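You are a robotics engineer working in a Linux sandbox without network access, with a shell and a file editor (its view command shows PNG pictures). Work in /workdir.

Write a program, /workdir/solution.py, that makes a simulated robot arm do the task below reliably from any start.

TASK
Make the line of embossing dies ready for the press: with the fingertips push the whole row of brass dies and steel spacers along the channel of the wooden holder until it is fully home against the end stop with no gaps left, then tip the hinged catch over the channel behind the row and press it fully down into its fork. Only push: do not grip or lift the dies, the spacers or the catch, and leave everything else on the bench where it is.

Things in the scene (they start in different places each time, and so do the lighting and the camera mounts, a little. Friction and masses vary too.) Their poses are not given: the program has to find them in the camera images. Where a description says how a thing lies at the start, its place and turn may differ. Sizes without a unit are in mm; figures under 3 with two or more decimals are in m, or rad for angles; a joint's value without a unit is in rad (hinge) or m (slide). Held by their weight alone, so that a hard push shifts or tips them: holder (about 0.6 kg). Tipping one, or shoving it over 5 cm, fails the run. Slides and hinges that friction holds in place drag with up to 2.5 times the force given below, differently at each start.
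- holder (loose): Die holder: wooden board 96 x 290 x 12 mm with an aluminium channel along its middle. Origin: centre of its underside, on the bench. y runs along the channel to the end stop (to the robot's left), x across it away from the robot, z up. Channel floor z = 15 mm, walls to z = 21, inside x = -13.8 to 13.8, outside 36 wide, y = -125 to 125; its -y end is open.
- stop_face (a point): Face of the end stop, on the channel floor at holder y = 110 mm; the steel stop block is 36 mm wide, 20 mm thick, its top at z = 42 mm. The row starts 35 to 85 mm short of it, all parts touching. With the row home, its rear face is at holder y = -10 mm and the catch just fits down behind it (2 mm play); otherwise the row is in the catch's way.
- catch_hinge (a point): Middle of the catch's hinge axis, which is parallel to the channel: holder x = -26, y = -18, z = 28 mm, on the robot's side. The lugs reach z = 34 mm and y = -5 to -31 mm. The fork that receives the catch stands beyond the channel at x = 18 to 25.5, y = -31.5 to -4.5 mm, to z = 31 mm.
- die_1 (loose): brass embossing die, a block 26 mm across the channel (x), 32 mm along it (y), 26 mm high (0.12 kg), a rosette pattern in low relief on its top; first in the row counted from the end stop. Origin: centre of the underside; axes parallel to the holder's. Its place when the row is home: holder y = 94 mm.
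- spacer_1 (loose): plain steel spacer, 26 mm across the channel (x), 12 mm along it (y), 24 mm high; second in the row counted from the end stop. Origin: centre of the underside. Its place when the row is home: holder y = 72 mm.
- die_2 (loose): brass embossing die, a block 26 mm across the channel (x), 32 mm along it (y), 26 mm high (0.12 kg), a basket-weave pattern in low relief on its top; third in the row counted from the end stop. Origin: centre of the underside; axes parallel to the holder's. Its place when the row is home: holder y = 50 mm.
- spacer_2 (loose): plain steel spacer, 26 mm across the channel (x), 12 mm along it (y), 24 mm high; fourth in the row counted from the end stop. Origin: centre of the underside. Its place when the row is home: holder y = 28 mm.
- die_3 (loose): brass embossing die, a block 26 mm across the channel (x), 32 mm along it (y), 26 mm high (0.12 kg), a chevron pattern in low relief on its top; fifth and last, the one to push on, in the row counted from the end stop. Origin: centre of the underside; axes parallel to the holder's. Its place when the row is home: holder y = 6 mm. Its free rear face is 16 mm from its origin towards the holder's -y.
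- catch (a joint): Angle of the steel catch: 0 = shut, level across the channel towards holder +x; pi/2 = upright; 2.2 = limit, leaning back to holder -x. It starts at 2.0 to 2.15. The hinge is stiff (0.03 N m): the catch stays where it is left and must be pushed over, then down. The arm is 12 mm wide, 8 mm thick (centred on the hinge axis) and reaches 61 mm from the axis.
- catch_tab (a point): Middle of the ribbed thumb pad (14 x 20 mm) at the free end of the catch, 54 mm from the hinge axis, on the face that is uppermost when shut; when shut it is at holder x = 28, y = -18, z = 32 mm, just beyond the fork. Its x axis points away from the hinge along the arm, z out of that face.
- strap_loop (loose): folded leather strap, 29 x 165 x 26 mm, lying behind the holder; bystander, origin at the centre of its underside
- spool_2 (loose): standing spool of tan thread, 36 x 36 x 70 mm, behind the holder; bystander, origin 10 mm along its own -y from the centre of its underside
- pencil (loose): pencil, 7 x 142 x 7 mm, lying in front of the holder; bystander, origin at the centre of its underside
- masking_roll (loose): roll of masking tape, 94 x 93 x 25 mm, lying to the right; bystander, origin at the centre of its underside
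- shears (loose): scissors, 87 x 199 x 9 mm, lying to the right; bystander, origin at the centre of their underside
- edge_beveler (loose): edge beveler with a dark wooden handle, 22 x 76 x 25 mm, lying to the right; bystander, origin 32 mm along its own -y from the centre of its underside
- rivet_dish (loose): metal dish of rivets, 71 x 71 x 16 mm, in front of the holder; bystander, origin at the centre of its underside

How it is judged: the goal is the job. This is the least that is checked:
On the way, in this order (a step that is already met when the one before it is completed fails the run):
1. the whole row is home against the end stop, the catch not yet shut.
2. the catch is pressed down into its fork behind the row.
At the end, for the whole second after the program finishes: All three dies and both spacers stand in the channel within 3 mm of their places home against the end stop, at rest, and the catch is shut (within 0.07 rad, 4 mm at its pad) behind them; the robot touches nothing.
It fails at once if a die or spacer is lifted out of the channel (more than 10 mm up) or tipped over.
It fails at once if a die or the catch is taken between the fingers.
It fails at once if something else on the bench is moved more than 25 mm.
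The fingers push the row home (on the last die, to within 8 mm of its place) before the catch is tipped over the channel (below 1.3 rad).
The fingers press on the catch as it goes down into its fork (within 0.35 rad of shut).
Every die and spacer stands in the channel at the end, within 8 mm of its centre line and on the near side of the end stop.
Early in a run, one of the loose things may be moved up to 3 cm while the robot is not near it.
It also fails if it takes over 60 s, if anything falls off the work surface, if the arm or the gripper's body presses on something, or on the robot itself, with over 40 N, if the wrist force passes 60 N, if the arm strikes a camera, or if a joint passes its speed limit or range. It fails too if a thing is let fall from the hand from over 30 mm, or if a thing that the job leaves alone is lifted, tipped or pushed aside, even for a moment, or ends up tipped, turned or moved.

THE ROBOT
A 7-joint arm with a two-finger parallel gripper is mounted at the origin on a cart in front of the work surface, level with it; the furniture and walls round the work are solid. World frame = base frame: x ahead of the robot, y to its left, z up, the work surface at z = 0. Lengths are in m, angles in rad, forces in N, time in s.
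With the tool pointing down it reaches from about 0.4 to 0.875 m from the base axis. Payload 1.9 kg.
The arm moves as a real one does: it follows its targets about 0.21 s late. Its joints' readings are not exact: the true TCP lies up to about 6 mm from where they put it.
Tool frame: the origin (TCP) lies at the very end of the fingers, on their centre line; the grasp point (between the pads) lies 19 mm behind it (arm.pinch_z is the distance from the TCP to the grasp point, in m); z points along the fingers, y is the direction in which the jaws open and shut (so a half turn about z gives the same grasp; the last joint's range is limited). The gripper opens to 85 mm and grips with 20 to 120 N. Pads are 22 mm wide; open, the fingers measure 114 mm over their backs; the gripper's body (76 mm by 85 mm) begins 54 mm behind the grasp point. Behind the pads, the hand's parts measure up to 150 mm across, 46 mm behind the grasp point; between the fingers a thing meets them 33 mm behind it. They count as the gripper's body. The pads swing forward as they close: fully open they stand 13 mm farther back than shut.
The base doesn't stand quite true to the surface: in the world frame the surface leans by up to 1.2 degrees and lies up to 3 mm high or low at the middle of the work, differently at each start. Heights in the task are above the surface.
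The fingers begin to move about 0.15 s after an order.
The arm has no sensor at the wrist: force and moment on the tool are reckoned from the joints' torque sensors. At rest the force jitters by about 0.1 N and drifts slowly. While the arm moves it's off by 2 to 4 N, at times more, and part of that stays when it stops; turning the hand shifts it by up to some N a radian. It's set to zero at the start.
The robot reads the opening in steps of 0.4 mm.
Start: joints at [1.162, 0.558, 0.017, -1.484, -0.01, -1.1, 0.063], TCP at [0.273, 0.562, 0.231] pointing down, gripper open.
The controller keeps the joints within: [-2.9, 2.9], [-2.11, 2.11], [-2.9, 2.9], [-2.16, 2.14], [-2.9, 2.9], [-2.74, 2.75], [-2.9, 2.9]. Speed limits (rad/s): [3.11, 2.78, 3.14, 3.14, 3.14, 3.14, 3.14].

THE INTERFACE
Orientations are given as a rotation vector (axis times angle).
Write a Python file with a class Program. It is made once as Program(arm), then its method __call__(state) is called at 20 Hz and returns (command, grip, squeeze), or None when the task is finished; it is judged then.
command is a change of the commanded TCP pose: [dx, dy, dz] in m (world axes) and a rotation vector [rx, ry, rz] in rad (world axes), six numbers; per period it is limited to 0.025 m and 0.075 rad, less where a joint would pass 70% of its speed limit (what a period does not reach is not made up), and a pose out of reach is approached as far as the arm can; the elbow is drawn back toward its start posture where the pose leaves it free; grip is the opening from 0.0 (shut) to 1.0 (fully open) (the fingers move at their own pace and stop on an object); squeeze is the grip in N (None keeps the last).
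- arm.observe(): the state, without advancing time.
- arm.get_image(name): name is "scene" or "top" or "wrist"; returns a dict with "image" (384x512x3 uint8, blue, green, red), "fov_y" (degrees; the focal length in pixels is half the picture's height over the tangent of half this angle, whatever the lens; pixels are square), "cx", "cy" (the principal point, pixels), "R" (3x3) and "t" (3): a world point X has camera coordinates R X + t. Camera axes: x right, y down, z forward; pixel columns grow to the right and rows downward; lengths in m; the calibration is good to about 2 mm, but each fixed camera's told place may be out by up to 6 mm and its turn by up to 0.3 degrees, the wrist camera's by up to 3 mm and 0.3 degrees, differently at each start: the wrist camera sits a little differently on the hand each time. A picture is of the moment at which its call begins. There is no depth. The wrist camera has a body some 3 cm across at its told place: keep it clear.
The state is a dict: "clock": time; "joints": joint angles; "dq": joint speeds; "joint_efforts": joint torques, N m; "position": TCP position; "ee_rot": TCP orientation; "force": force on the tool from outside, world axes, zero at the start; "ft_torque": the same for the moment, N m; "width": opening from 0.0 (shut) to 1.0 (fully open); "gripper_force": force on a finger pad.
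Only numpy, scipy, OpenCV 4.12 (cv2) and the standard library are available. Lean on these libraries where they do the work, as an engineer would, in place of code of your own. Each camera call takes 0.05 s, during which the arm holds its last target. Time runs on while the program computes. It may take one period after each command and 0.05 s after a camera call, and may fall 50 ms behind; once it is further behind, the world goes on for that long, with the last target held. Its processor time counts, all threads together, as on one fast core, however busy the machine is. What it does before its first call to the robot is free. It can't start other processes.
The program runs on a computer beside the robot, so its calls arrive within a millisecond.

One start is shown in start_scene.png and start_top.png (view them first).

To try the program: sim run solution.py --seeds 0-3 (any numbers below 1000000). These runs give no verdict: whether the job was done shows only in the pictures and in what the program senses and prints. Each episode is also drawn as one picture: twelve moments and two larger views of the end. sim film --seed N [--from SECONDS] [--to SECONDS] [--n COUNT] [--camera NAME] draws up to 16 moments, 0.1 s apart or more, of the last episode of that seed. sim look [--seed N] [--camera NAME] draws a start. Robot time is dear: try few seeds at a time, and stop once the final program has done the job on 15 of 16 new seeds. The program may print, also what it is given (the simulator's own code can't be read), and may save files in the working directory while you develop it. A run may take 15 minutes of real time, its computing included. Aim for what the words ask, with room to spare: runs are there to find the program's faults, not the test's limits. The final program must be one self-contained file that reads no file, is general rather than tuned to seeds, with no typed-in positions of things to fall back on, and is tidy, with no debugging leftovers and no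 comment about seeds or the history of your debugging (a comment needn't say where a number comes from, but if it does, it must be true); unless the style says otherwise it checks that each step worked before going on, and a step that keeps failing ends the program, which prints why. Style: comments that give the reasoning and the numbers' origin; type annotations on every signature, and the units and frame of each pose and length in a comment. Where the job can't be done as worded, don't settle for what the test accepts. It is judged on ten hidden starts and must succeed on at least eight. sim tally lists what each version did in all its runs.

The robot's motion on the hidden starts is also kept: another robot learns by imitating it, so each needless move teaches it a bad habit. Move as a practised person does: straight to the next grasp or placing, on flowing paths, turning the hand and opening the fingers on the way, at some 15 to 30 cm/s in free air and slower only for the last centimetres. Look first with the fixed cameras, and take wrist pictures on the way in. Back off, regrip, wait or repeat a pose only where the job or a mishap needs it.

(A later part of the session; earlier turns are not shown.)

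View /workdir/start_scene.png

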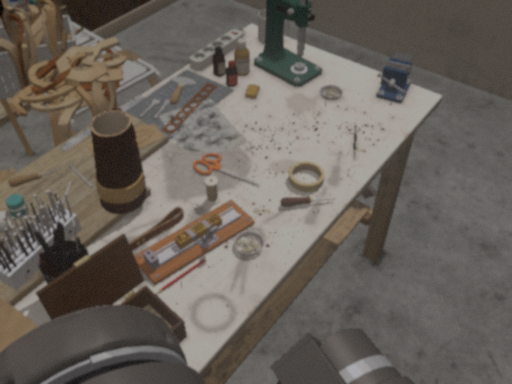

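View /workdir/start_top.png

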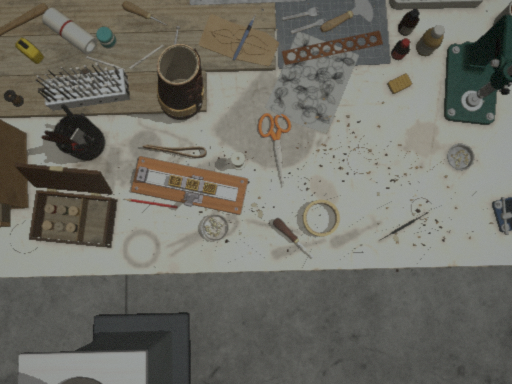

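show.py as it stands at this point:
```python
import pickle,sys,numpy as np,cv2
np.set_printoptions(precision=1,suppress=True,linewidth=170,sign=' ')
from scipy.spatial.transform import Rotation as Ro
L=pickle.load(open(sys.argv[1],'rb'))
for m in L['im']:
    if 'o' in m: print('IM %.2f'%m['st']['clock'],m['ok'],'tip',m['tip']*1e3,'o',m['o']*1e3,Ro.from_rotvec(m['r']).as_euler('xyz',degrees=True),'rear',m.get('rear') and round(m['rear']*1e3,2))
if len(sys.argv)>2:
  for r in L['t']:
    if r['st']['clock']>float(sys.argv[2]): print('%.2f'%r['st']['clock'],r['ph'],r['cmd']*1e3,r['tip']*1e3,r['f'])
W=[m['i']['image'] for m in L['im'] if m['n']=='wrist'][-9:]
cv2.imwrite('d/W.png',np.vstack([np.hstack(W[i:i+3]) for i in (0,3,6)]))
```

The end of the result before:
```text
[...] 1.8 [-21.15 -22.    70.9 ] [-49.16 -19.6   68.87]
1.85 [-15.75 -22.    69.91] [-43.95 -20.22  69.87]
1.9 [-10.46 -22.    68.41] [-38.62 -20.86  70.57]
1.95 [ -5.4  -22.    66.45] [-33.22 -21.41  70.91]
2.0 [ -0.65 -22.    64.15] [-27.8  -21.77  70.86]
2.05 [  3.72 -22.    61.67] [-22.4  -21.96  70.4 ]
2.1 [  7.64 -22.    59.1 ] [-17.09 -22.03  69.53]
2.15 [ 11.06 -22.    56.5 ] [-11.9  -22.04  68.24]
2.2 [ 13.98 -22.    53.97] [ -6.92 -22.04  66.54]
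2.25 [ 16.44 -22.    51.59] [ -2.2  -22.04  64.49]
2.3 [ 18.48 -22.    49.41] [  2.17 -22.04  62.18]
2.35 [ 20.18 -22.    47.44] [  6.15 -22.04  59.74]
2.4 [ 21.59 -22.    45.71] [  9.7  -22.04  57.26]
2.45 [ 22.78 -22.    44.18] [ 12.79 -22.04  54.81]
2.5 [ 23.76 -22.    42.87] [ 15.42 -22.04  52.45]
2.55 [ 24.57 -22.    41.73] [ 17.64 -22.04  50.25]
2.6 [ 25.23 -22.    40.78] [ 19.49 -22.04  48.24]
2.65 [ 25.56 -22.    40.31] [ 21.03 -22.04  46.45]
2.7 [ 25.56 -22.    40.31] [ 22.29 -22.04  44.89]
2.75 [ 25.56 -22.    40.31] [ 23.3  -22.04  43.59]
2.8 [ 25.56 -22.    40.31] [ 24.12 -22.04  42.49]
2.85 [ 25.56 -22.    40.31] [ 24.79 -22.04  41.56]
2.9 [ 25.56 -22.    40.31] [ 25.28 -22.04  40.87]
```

```bash
cd /workdir; (cat solution.py tail.py; cat <<'E'
SEATING=0.004
_pr=Program.push_row
def push_row(s):
    yield from _pr(s)
    for k in range(3):
        for j in range(4): yield s.move(s.target,s.attitude)
        s.gap_to_home()
Program.push_row=push_row
E
) > dev.py; sim run dev.py --seeds 0-1 | tee o.txt; for f in $(grep -o 'd/r_.*pkl' o.txt); do python show.py $f 6.2; done
```

```text
seed 0: ran (12.3 s)
  peaks (forces smoothed over 0.04 s; joint_speed as a share of its limit): {'wrist_N': 28.93, 'joint_speed': 0.22}
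  printed:
    Stopped: the hand met more force than the job needs
    LOG d/r_1382_42747.pkl
seed 1: ran (12.35 s)
  peaks (forces smoothed over 0.04 s; joint_speed as a share of its limit): {'wrist_N': 38.13, 'joint_speed': 0.25}
  printed:
    Stopped: the hand met more force than the job needs
    LOG d/r_1383_43367.pkl
seed 0 drawn, picture: /workdir/pics/film_15_0.png
seed 1 drawn, picture: /workdir/pics/film_15_1.png
2 run
IM 3.75 True tip [-29.2  91.1 213.5] o [ 510.1 -401.6    7.1] [  0.    0.1 -28.9] rear None
IM 4.10 True tip [ -5.7   0.5 197.5] o [ 510.1 -402.5    6.1] [ -0.1  -0.  -28.7] rear None
IM 4.40 True tip [ -1.1 -60.3 155.3] o [ 510.2 -402.5    5.7] [  0.2   0.  -28.7] rear -50.02
IM 4.75 True tip [  1.4 -80.2  91. ] o [ 510.5 -402.6    5.2] [  0.2  -0.1 -28.7] rear -49.73
IM 5.15 True tip [ -0.  -75.7  42.2] o [ 510.7 -402.5    4.6] [  0.2  -0.1 -28.7] rear -49.71
IM 5.50 True tip [ -1.3 -62.8  30.2] o [ 510.7 -402.4    4.4] [  0.1  -0.1 -28.7] rear -49.65
IM 5.85 True tip [ -0.4 -38.7  29.6] o [ 510.6 -402.5    4.4] [  0.1  -0.1 -28.7] rear -28.71
IM 6.15 True tip [  0.  -24.4  30.7] o [ 510.6 -402.5    4.5] [  0.   -0.1 -28.7] rear -14.48
IM 6.60 True tip [  0.1 -19.2  30.9] o [ 512.1 -399.7    4.6] [  0.   -0.1 -28.7] rear -9.35
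IM 6.85 True tip [  0.1 -19.2  30.8] o [ 513.  -398.3    4.6] [  0.   -0.1 -28.7] rear -9.35
IM 7.10 True tip [  0.1 -19.3  30.8] o [ 513.9 -397.2    4.6] [ -0.   -0.1 -28.7] rear -9.35
IM 7.35 True tip [ -0.  -20.6  30.8] o [ 514.  -397.1    4.7] [ -0.   -0.1 -28.6] rear -9.41
6.25 push_row.push_row.push_to [ -0.  -15.9  30. ] [  0.1 -21.   30.8] [-0.2 -0.5 -2. ]
6.30 push_row.push_row.settle [ -0.  -15.9  30. ] [  0.1 -19.9  30.8] [-0.8  0.1 -1.9]
6.35 push_row.push_row.settle [ -0.  -15.9  30. ] [  0.1 -19.1  30.8] [-0.5 -0.9 -1.4]
6.40 push_row.push_row.settle [ -0.  -15.9  30. ] [  0.  -18.3  30.9] [ 0.1 -1.4 -1.2]
6.45 push_row.push_row.settle [ -0.  -15.9  30. ] [  0.  -17.6  30.9] [-0.5 -1.1 -1. ]
6.50 push_row.push_row.settle [ -0.  -15.9  30. ] [  0.  -16.9  30.9] [-0.9 -1.7 -0.5]
6.55 push_row.push_row.settle [ -0.  -15.9  30. ] [  0.  -16.4  30.9] [-0.9 -1.9 -0.9]
6.60 push_row [  0.  -19.1  29.9] [  0.1 -19.2  30.9] [-0.8 -1.8 -0.7]
6.70 push_row [  0.  -19.1  29.9] [  0.1 -18.4  30.8] [-1.4 -0.5 -1.2]
6.75 push_row [  0.  -19.1  29.9] [  0.2 -18.1  30.8] [-1.8 -0.7 -1.1]
6.80 push_row [  0.  -19.1  29.9] [  0.2 -17.8  30.8] [-2.5 -1.3 -1.4]
6.85 push_row [ -0.1 -20.8  29.9] [  0.1 -19.2  30.8] [-2.3 -1.1 -1.9]
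6.95 push_row [ -0.1 -20.8  29.9] [  0.2 -18.6  30.8] [-2.6 -1.3 -0.8]
7.00 push_row [ -0.1 -20.8  29.9] [  0.3 -18.3  30.8] [-2.9 -1.3 -1.6]
7.05 push_row [ -0.1 -20.8  29.9] [  0.3 -18.1  30.8] [-2.5 -1.9 -1.6]
7.10 push_row [ -0.4 -22.2  29.8] [  0.1 -19.3  30.8] [-3.1 -1.4 -1.4]
7.20 push_row [ -0.4 -22.2  29.8] [  0.2 -19.2  30.7] [-2.5  1.2 -0.7]
7.25 push_row [ -0.4 -22.2  29.8] [  0.1 -19.5  30.7] [-1.7  0.9 -1.6]
7.30 push_row [ -0.4 -22.2  29.8] [  0.1 -20.   30.8] [-1.   0.2 -1.3]
7.35 shut_catch.glide [ -0.4 -23.2  30.1] [ -0.  -20.6  30.8] [-1.  -0.1 -1.2]
7.45 shut_catch.glide [ -0.3 -25.2  30.8] [ -0.2 -21.4  30.8] [ 0.1 -0.5 -1.9]
7.50 shut_catch.glide [ -0.4 -28.5  32.7] [ -0.3 -21.6  30.8] [ 0.2  0.4 -1.2]
7.55 shut_catch.glide [ -0.8 -32.7  35.7] [ -0.3 -21.9  30.8] [-0.1  1.2 -1.3]
7.60 shut_catch.glide [ -1.9 -37.7  40.2] [ -0.3 -22.6  30.9] [ 0.6  1.7 -1.7]
7.65 shut_catch.glide [ -4.4 -43.1  45.8] [ -0.3 -23.9  31.4] [ 0.5  1.7 -1.5]
7.70 shut_catch.glide [ -9.7 -48.6  51.7] [ -0.6 -26.1  32.5] [-0.1  2.  -2. ]
7.75 shut_catch.glide [-18.  -52.3  55.7] [ -1.1 -29.2  34.6] [ 0.4  1.4 -1.7]
7.80 shut_catch.glide [-27.5 -54.4  57.7] [ -2.1 -33.1  37.6] [-0.3  0.6 -1.2]
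7.85 shut_catch.glide [-37.3 -55.5  58.7] [ -4.  -37.4  41.5] [ 1.1  0.8 -0.2]
7.90 shut_catch.glide [-47.  -56.   59.2] [ -7.3 -41.5  45.9] [ 0.2  0.9 -0.6]
7.95 shut_catch.glide [-56.5 -56.   59.3] [-12.  -44.9  50.1] [-1.3 -0.6  0. ]
8.00 shut_catch.glide [-65.8 -55.4  59.3] [-18.4 -48.4  53.8] [-0.9  0.4  0.4]
8.05 shut_catch.glide [-74.7 -53.9  59.1] [-26.1 -50.9  56.6] [ 0.3  1.4 -0.3]
8.10 shut_catch.glide [-82.8 -51.1  58.9] [-34.6 -52.6  58.6] [-0.2  0.9 -0.7]
8.15 shut_catch.glide [-89.4 -46.6  58.6] [-43.5 -53.6  59.9] [-0.3 -0.7 -0.4]
8.20 shut_catch.glide [-93.8 -40.8  58.3] [-52.5 -53.7  60.7] [-0.9 -0.7  0.7]
8.25 shut_catch.glide [-95.8 -34.6  58.1] [-61.4 -53.   61. ] [-1.1 -1.3 -0.1]
8.30 shut_catch.glide [-95.9 -28.8  58.1] [-70.  -52.2  61.2] [-1.2  0.  -0.2]
8.35 shut_catch.glide [-94.1 -23.9  58.1] [-77.7 -50.8  61.3] [-0.4 -1.3 -1.4]
8.40 shut_catch.glide [-90.8 -20.5  58.4] [-83.9 -47.8  61.4] [-3.2 -0.1 -0.7]
8.45 shut_catch.glide [-86.8 -18.8  58.8] [-88.1 -43.4  61.5] [-1.5  0.7 -0.1]
8.50 shut_catch.glide [-82.8 -18.2  59.4] [-90.3 -38.3  61.6] [-1.1  1.5 -0.9]
8.55 shut_catch.glide [-78.9 -18.   60.2] [-90.7 -33.   61.5] [-2.5  1.2 -0.5]
8.60 shut_catch.glide [-75.1 -18.   61.1] [-89.7 -28.4  61.4] [ 0.8 -1.  -2.2]
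8.65 shut_catch.glide [-71.2 -18.   62.3] [-88.8 -24.6  61.4] [-1.2 -0.2  0.1]
8.70 shut_catch.glide [-67.1 -18.1  63.7] [-88.  -21.6  61.3] [-2.7  0.4 -0.3]
8.75 shut_catch.glide [-62.7 -18.2  65.2] [-85.  -19.9  61.7] [-1.1  1.7 -1.7]
8.80 shut_catch.glide [-58.1 -18.6  66.7] [-81.1 -19.   62.4] [-0.8  0.9 -1.2]
8.85 shut_catch.glide [-53.2 -19.2  68.2] [-76.7 -18.8  63.2] [-1.4  0.7 -0.2]
8.90 shut_catch.glide [-48.  -20.1  69.5] [-72.5 -18.9  64.1] [-2.3 -0.1 -0.3]
8.95 shut_catch.glide [-42.7 -21.   70.5] [-68.6 -19.2  65. ] [-3.5 -1.6  0.7]
9.00 shut_catch.glide [-37.3 -21.8  71.2] [-64.3 -19.7  66.3] [-2.7 -0.6  0.8]
9.05 shut_catch.glide [-31.9 -22.3  71.5] [-59.5 -20.3  67.7] [-3.  -1.1 -1.6]
9.10 shut_catch.glide [-26.4 -22.5  71.4] [-54.2 -20.1  69. ] [-2.  -0.5 -1.3]
9.15 shut_catch.glide [-20.9 -22.6  70.9] [-48.5 -19.8  70.2] [-1.6  0.9 -0.4]
9.20 shut_catch.glide [-15.5 -22.6  69.9] [-42.7 -19.1  71.1] [-0.8 -1.   0.2]
9.25 shut_catch.glide [-10.2 -22.6  68.3] [-37.2 -18.6  71.6] [-1.5 -0.4 -0.2]
9.30 shut_catch.glide [ -5.2 -22.6  66.4] [-31.8 -18.3  71.8] [-0.9  0.5 -0.9]
9.35 shut_catch.glide [ -0.4 -22.6  64. ] [-26.3 -18.3  71.7] [ 0.2  1.8 -2. ]
9.40 shut_catch.glide [  3.9 -22.6  61.6] [-20.9 -18.4  71.1] [-2.2 -0.9 -1.7]
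9.45 shut_catch.glide [  7.8 -22.6  59. ] [-15.6 -18.6  70.1] [-2.1 -0.3 -0.7]
9.50 shut_catch.glide [ 11.2 -22.6  56.4] [-10.5 -18.8  68.7] [-0.7  1.4 -2.1]
9.55 shut_catch.glide [ 14.1 -22.6  53.9] [ -5.5 -19.2  66.8] [-2.3 -0.3 -0.6]
9.60 shut_catch.glide [ 16.5 -22.6  51.5] [ -1.  -19.6  64.5] [-1.5 -1.  -0.1]
9.65 shut_catch.glide [ 18.6 -22.6  49.3] [  3.2 -20.1  62. ] [-1.2 -1.9  0. ]
9.70 shut_catch.glide [ 20.2 -22.6  47.4] [  6.8 -20.7  59.4] [-0.2 -0.8 -1.3]
9.75 shut_catch.glide [ 21.7 -22.6  45.6] [ 10.1 -21.1  56.9] [-0.6 -0.9 -0.8]
9.80 shut_catch.glide [ 22.8 -22.6  44.1] [ 12.9 -21.5  54.5] [-0.3  0.   0.3]
9.85 shut_catch.glide [ 23.8 -22.6  42.8] [ 15.4 -21.8  52.3] [-0.3  0.8  0.9]
9.90 shut_catch.glide [ 24.6 -22.6  41.7] [ 17.5 -22.   50.3] [-1.2 -0.7  1.4]
9.95 shut_catch.glide [ 25.3 -22.6  40.7] [ 19.3 -22.2  48.5] [-0.6 -1.1  0.9]
10.00 shut_catch.glide [ 25.6 -22.6  40.3] [ 20.8 -22.3  46.9] [-1.3 -2.1 -0.5]
10.05 shut_catch.press [ 25.6 -22.6  39.3] [ 22.1 -22.3  45.5] [-2.8  0.2 -0.3]
10.10 shut_catch.press [ 25.6 -22.6  38.3] [ 23.  -22.3  44.2] [-1.5  1.3  1.3]
10.15 shut_catch.press [ 25.6 -22.6  37.3] [ 23.8 -22.3  43.2] [-0.5  2.   0.9]
10.20 shut_catch.press [ 25.6 -22.6  36.3] [ 24.2 -22.3  42.2] [-0.8  0.3 -0.6]
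10.25 shut_catch.press [ 25.6 -22.6  35.3] [ 24.3 -22.2  41.4] [ 0.2  0.  -0.2]
10.30 shut_catch.press [ 25.6 -22.6  34.3] [ 24.2 -22.2  40.5] [ 0.8 -0.   0.1]
10.35 shut_catch.press [ 25.6 -22.6  33.3] [ 24.3 -22.2  39.6] [-0.4 -0.6  0.5]
10.40 shut_catch.press [ 25.6 -22.6  32.3] [ 24.7 -22.2  38.7] [-1.   0.7  0.1]
10.45 shut_catch.press [ 25.6 -22.6  31.3] [ 25.1 -22.2  37.7] [-1.4  1.2 -0.5]
10.50 shut_catch.press [ 25.6 -22.6  30.3] [ 25.5 -22.3  36.8] [-1.7  1.2 -0.4]
10.55 shut_catch.press [ 25.6 -22.6  29.3] [ 25.8 -22.3  35.8] [-2.   0.6 -0. ]
10.60 shut_catch.press [ 25.6 -22.6  28.3] [ 26.1 -22.3  34.9] [-1.1  0.5  0.3]
10.65 shut_catch.press [ 25.6 -22.6  27.3] [ 26.4 -22.4  33.9] [-0.3  0.2  0.5]
10.70 shut_catch.press [ 25.6 -22.6  26.3] [ 26.7 -22.4  33. ] [-0.4  0.8  0.7]
10.75 shut_catch.press [ 25.6 -22.6  25.3] [ 27.  -22.5  32.1] [-1.4  0.2  0.7]
10.80 shut_catch.press [ 25.6 -22.6  24.3] [ 27.2 -22.5  31.2] [-1.3  0.3  0.9]
10.85 shut_catch.withdraw.glide [ 25.6 -22.6  25.1] [ 27.4 -22.5  30.3] [-3.5  1.3  8.1]
10.90 shut_catch.withdraw.glide [ 25.6 -22.6  27.3] [ 27.4 -22.6  29.8] [-4.6  3.  20.3]
10.95  [ 25.6 -22.6  27.3] [ 27.5 -22.6  29.6] [-6.2  3.9 25.8]
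IM 3.40 False tip [-18.5  88.4 221.7] o [ 526. -302.    0.] [ 0.  0. -4.] rear None
IM 3.70 True tip [-11.2  21.8 208.7] o [ 529.1 -314.3    1.4] [-0.1  0.3 -4.7] rear None
IM 4.05 True tip [ -7.8 -62.8 167.6] o [ 529.1 -314.4    1.5] [-0.   0.4 -4.7] rear -74.29
IM 4.40 True tip [ -1.6 -98.6 100.6] o [ 529.3 -314.2    1.4] [ 0.   0.4 -4.7] rear -73.87
IM 4.90 True tip [  0.8 -99.8  40. ] o [ 529.4 -314.     1. ] [-0.   0.3 -4.8] rear -73.8
IM 5.25 True tip [ -2.7 -86.1  28. ] o [ 529.3 -313.9    0.9] [-0.   0.2 -4.7] rear -73.81
IM 5.60 True tip [ -0.1 -63.8  30.8] o [ 529.3 -313.9    0.9] [-0.1  0.2 -4.7] rear -53.59
IM 5.90 True tip [ -0.1 -46.3  31. ] o [ 529.3 -313.9    0.8] [-0.2  0.1 -4.7] rear -35.91
IM 6.25 True tip [  0.2 -25.5  31. ] o [ 529.3 -314.     0.8] [-0.3  0.1 -4.7] rear -15.17
IM 6.70 True tip [  0.3 -19.4  31. ] o [ 529.6 -311.1    0.7] [-0.3  0.1 -4.7] rear -9.05
IM 6.95 True tip [  0.3 -19.4  30.8] o [ 529.9 -309.7    0.8] [-0.4  0.1 -4.7] rear -9.1
IM 7.20 True tip [  0.3 -19.5  30.8] o [ 530.4 -308.6    0.8] [-0.4  0.1 -4.6] rear -9.16
IM 7.45 True tip [  0.3 -19.5  30.7] o [ 530.4 -308.5    0.9] [-0.5  0.1 -4.6] rear -9.14
6.25 push_row.push_row.push_to [ -0.  -17.7  30. ] [  0.2 -25.5  31. ] [-0.7  1.8 -0.6]
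6.35 push_row.push_row.push_to [  0.  -16.7  30. ] [  0.4 -21.9  31. ] [-1.5  0.9 -1.6]
6.40 push_row.push_row.push_to [  0.  -16.3  30. ] [  0.4 -20.8  31. ] [-1.6  0.9 -0.5]
6.45 push_row.push_row.settle [  0.  -16.3  30. ] [  0.3 -19.9  31. ] [-0.2  1.5 -0.6]
6.50 push_row.push_row.settle [  0.  -16.3  30. ] [  0.3 -19.   30.9] [ 1.8 -0.6 -1. ]
6.55 push_row.push_row.settle [  0.  -16.3  30. ] [  0.3 -18.2  31. ] [ 2.6 -0.1 -1.3]
6.60 push_row.push_row.settle [  0.  -16.3  30. ] [  0.3 -17.5  31. ] [ 2.9  0.1 -1.6]
6.65 push_row.push_row.settle [  0.  -16.3  30. ] [  0.3 -16.8  31. ] [ 2.9  0.7 -0.7]
6.70 push_row [ -0.1 -19.3  30. ] [  0.3 -19.4  31. ] [ 1.8 -0.  -0. ]
6.80 push_row [ -0.1 -19.3  30. ] [  0.3 -18.7  30.9] [ 2.3 -0.3  0.4]
6.85 push_row [ -0.1 -19.3  30. ] [  0.4 -18.4  30.9] [ 1.8  0.4  0.5]
6.90 push_row [ -0.1 -19.3  30. ] [  0.4 -18.2  30.9] [ 2.   0.   0.6]
6.95 push_row [ -0.3 -20.8  30. ] [  0.3 -19.4  30.8] [ 2.1  0.2  1.6]
7.05 push_row [ -0.3 -20.8  30. ] [  0.5 -18.8  30.8] [ 2.9 -0.7  1.7]
7.10 push_row [ -0.3 -20.8  30. ] [  0.6 -18.6  30.8] [ 1.9 -1.3  2.2]
7.15 push_row [ -0.3 -20.8  30. ] [  0.6 -18.3  30.8] [ 1.6 -1.4  2.6]
7.20 push_row [ -0.7 -22.   30. ] [  0.3 -19.5  30.8] [ 1.9  0.1  1. ]
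7.30 push_row [ -0.7 -22.   30. ] [  0.3 -19.5  30.8] [ 1.  -0.5  1.6]
7.35 push_row [ -0.7 -22.   30. ] [  0.3 -19.5  30.8] [ 0.9 -0.6  1.7]
7.40 push_row [ -0.7 -22.   30. ] [  0.3 -19.5  30.8] [ 1.1 -0.6  1.5]
7.45 shut_catch.glide [ -0.6 -22.8  30.1] [  0.3 -19.5  30.7] [ 0.4 -0.8  1.1]
7.55 shut_catch.glide [ -0.5 -24.8  31. ] [  0.5 -19.5  30.6] [-0.1  0.1  0.9]
7.60 shut_catch.glide [ -0.5 -28.   32.9] [  0.5 -19.6  30.6] [ 0.9  1.5  0.2]
7.65 shut_catch.glide [ -0.9 -32.2  36.1] [  0.5 -19.8  30.5] [ 1.9  1.3  0.1]
7.70 shut_catch.glide [ -2.1 -37.   40.6] [  0.3 -20.4  30.7] [ 2.3  2.1  0.1]
7.75 shut_catch.glide [ -4.7 -42.4  46.2] [ -0.  -21.8  31.1] [ 3.   2.2  0.9]
7.80 shut_catch.glide [-10.2 -47.8  52. ] [ -0.7 -24.5  32.4] [ 2.2  2.3  0. ]
7.85 shut_catch.glide [-18.6 -51.4  55.8] [ -1.2 -27.9  34.5] [ 1.6  3.1 -0.9]
7.90 shut_catch.glide [-28.1 -53.4  57.8] [ -1.7 -32.4  38.1] [ 2.4  2.  -0.9]
7.95 shut_catch.glide [-37.9 -54.5  58.7] [ -3.5 -37.6  42.4] [ 4.6  0.7  0.8]
8.00 shut_catch.glide [-47.6 -54.9  59.2] [ -7.5 -42.7  46.9] [ 3.1  1.8 -0.5]
8.05 shut_catch.glide [-57.1 -54.9  59.3] [-13.1 -47.2  51.1] [ 0.4  1.9  0.1]
8.10 shut_catch.glide [-66.4 -54.2  59.3] [-19.8 -50.5  54.7] [ 2.3  0.5  0.4]
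8.15 shut_catch.glide [-75.3 -52.7  59.1] [-27.  -51.9  57.2] [ 2.   3.3  0.7]
8.20 shut_catch.glide [-83.3 -49.8  58.8] [-34.7 -52.5  58.9] [ 1.4  2.8 -0.3]
8.25 shut_catch.glide [-89.8 -45.2  58.6] [-43.3 -52.9  60. ] [-0.3  2.8  0.3]
8.30 shut_catch.glide [-94.  -39.3  58.3] [-52.4 -53.   60.6] [ 2.1  0.6  0.1]
8.35 shut_catch.glide [-95.9 -33.2  58.1] [-61.4 -52.3  61. ] [-0.8  0.4 -0.2]
8.40 shut_catch.glide [-95.7 -27.5  58.1] [-69.7 -50.5  61.1] [ 0.9  2.7 -0.8]
8.45 shut_catch.glide [-93.6 -22.8  58.2] [-77.  -47.5  61.1] [ 1.   2.  -1.1]
8.50 shut_catch.glide [-90.  -19.9  58.4] [-82.9 -43.6  61.2] [ 1.1  2.1  0.7]
8.55 shut_catch.glide [-85.9 -18.6  58.9] [-87.7 -40.2  61.3] [ 0.1  1.6  1.1]
8.60 shut_catch.glide [-82.  -18.1  59.5] [-90.5 -36.3  61.4] [-0.1  2.7  0.3]
8.65 shut_catch.glide [-78.1 -18.   60.4] [-91.1 -32.1  61.5] [ 0.4  1.3 -0.1]
8.70 shut_catch.glide [-74.2 -18.   61.4] [-89.9 -28.2  61.5] [ 0.3  1.2  0.1]
8.75 shut_catch.glide [-70.3 -18.   62.6] [-87.8 -24.8  61.5] [ 0.9  3.2  0. ]
8.80 shut_catch.glide [-66.1 -18.1  64. ] [-86.  -21.6  61.5] [ 0.9  2.8  0.4]
8.85 shut_catch.glide [-61.7 -18.2  65.5] [-83.9 -19.2  61.7] [ 0.2  2.6  1. ]
8.90 shut_catch.glide [-57.  -18.5  67.1] [-80.5 -18.   62.5] [-0.2  1.6  0.7]
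8.95 shut_catch.glide [-52.  -19.   68.5] [-76.  -17.6  63.6] [ 0.2  2.6 -1.4]
9.00 shut_catch.glide [-46.8 -19.7  69.8] [-72.  -17.6  64.6] [-5.3  1.1  6.8]
9.05 shut_catch.glide [-41.4 -20.5  70.7] [-67.5 -17.8  65.6] [ 0.2  3.2  1.9]
9.10 shut_catch.glide [-36.  -21.   71.3] [-62.8 -18.3  66.8] [-2.1  0.9  3.2]
9.15 shut_catch.glide [-30.5 -21.3  71.5] [-58. -19.  68.] [ 0.   1.4  3.1]
9.20 shut_catch.glide [-25.  -21.5  71.3] [-53.1 -19.8  69.3] [ 0.2  3.6  2. ]
9.25 shut_catch.glide [-19.6 -21.5  70.7] [-48.1 -20.8  70.4] [-0.3  3.7  0.2]
9.30 shut_catch.glide [-14.2 -21.5  69.5] [-42.9 -21.6  71.2] [-0.6  4.5  0.4]
9.35 shut_catch.glide [ -9.  -21.5  67.9] [-37.3 -22.   71.7] [-0.4  3.3  1.3]
9.40 shut_catch.glide [ -4.  -21.5  65.8] [-31.5 -22.   71.8] [-1.   2.9 -0.2]
9.45 shut_catch.glide [  0.7 -21.5  63.4] [-25.6 -21.9  71.5] [ 1.4  1.3  1.1]
9.50 shut_catch.glide [  4.9 -21.5  60.9] [-20.  -21.7  70.7] [ 1.   1.3  0.7]
9.55 shut_catch.glide [  8.7 -21.5  58.3] [-14.7 -21.6  69.5] [ 0.4  3.1  0.2]
9.60 shut_catch.glide [ 12.  -21.5  55.8] [ -9.6 -21.5  67.8] [ 0.3  3.   0.2]
9.65 shut_catch.glide [ 14.7 -21.5  53.3] [ -4.8 -21.4  65.8] [ 1.   2.   1.3]
9.70 shut_catch.glide [ 17.1 -21.5  50.9] [ -0.2 -21.3  63.6] [ 0.3  3.3  0.8]
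9.75 shut_catch.glide [ 19.  -21.5  48.8] [  3.9 -21.3  61.2] [-1.5  2.7  1.8]
9.80 shut_catch.glide [ 20.6 -21.5  46.9] [  7.6 -21.2  58.7] [-2.3  1.   0.6]
9.85 shut_catch.glide [ 22.  -21.5  45.2] [ 10.8 -21.2  56.3] [-0.7  1.4 -0.2]
9.90 shut_catch.glide [ 23.1 -21.5  43.8] [ 13.7 -21.2  53.9] [-1.7  2.9 -0.7]
9.95 shut_catch.glide [ 24.  -21.5  42.5] [ 16.  -21.2  51.8] [ 0.  1. -1.]
10.00 shut_catch.glide [ 24.8 -21.5  41.4] [ 18.  -21.1  49.8] [ 0.3  1.6 -0.9]
10.05 shut_catch.glide [ 25.4 -21.5  40.5] [ 19.6 -21.1  48.1] [ 1.6  1.8  1. ]
10.10 shut_catch.glide [ 25.6 -21.5  40.3] [ 20.9 -21.   46.5] [ 0.9  1.5  0.9]
10.15 shut_catch.press [ 25.6 -21.5  39.3] [ 22.  -21.   45.1] [ 1.8  1.7  1.8]
10.20 shut_catch.press [ 25.6 -21.5  38.3] [ 22.8 -20.9  44. ] [ 2.7  2.   0.5]
10.25 shut_catch.press [ 25.6 -21.5  37.3] [ 23.4 -20.9  43. ] [ 1.2  1.3 -0.4]
10.30 shut_catch.press [ 25.6 -21.5  36.3] [ 23.8 -20.8  42.1] [ 1.2  1.5 -0.2]
10.35 shut_catch.press [ 25.6 -21.5  35.3] [ 24.3 -20.9  41.3] [ 1.   1.2  0.9]
10.40 shut_catch.press [ 25.6 -21.5  34.3] [ 24.8 -21.   40.4] [ 1.1  1.4  1.1]
10.45 shut_catch.press [ 25.6 -21.5  33.3] [ 25.1 -21.   39.5] [ 1.4  2.5  2. ]
10.50 shut_catch.press [ 25.6 -21.5  32.3] [ 25.4 -21.   38.6] [ 2.   3.8  2.1]
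10.55 shut_catch.press [ 25.6 -21.5  31.3] [ 25.7 -21.   37.6] [ 0.8  3.4  0.7]
10.60 shut_catch.press [ 25.6 -21.5  30.3] [ 26.  -21.1  36.7] [ 1.9  3.6 -0. ]
10.65 shut_catch.press [ 25.6 -21.5  29.3] [ 26.2 -21.1  35.7] [ 1.3  2.9  0.4]
10.70 shut_catch.press [ 25.6 -21.5  28.3] [ 26.5 -21.1  34.7] [ 1.1  2.5 -0.1]
10.75 shut_catch.press [ 25.6 -21.5  27.3] [ 26.7 -21.2  33.8] [ 1.6  1.5  0.5]
10.80 shut_catch.press [ 25.6 -21.5  26.3] [ 26.9 -21.2  32.8] [ 2.   1.5  1.3]
10.85 shut_catch.press [ 25.6 -21.5  25.3] [ 27.1 -21.2  31.9] [ 2.1  2.9  1.1]
10.90 shut_catch.press [ 25.6 -21.5  24.3] [ 27.3 -21.3  31. ] [ 2.3  2.6  1.2]
10.95 shut_catch.withdraw.glide [ 25.6 -21.5  25.1] [ 27.4 -21.3  30.3] [-0.1  4.1 14.2]
11.00  [ 25.6 -21.5  25.1] [ 27.4 -21.4  29.9] [-1.   6.5 26.5]
```

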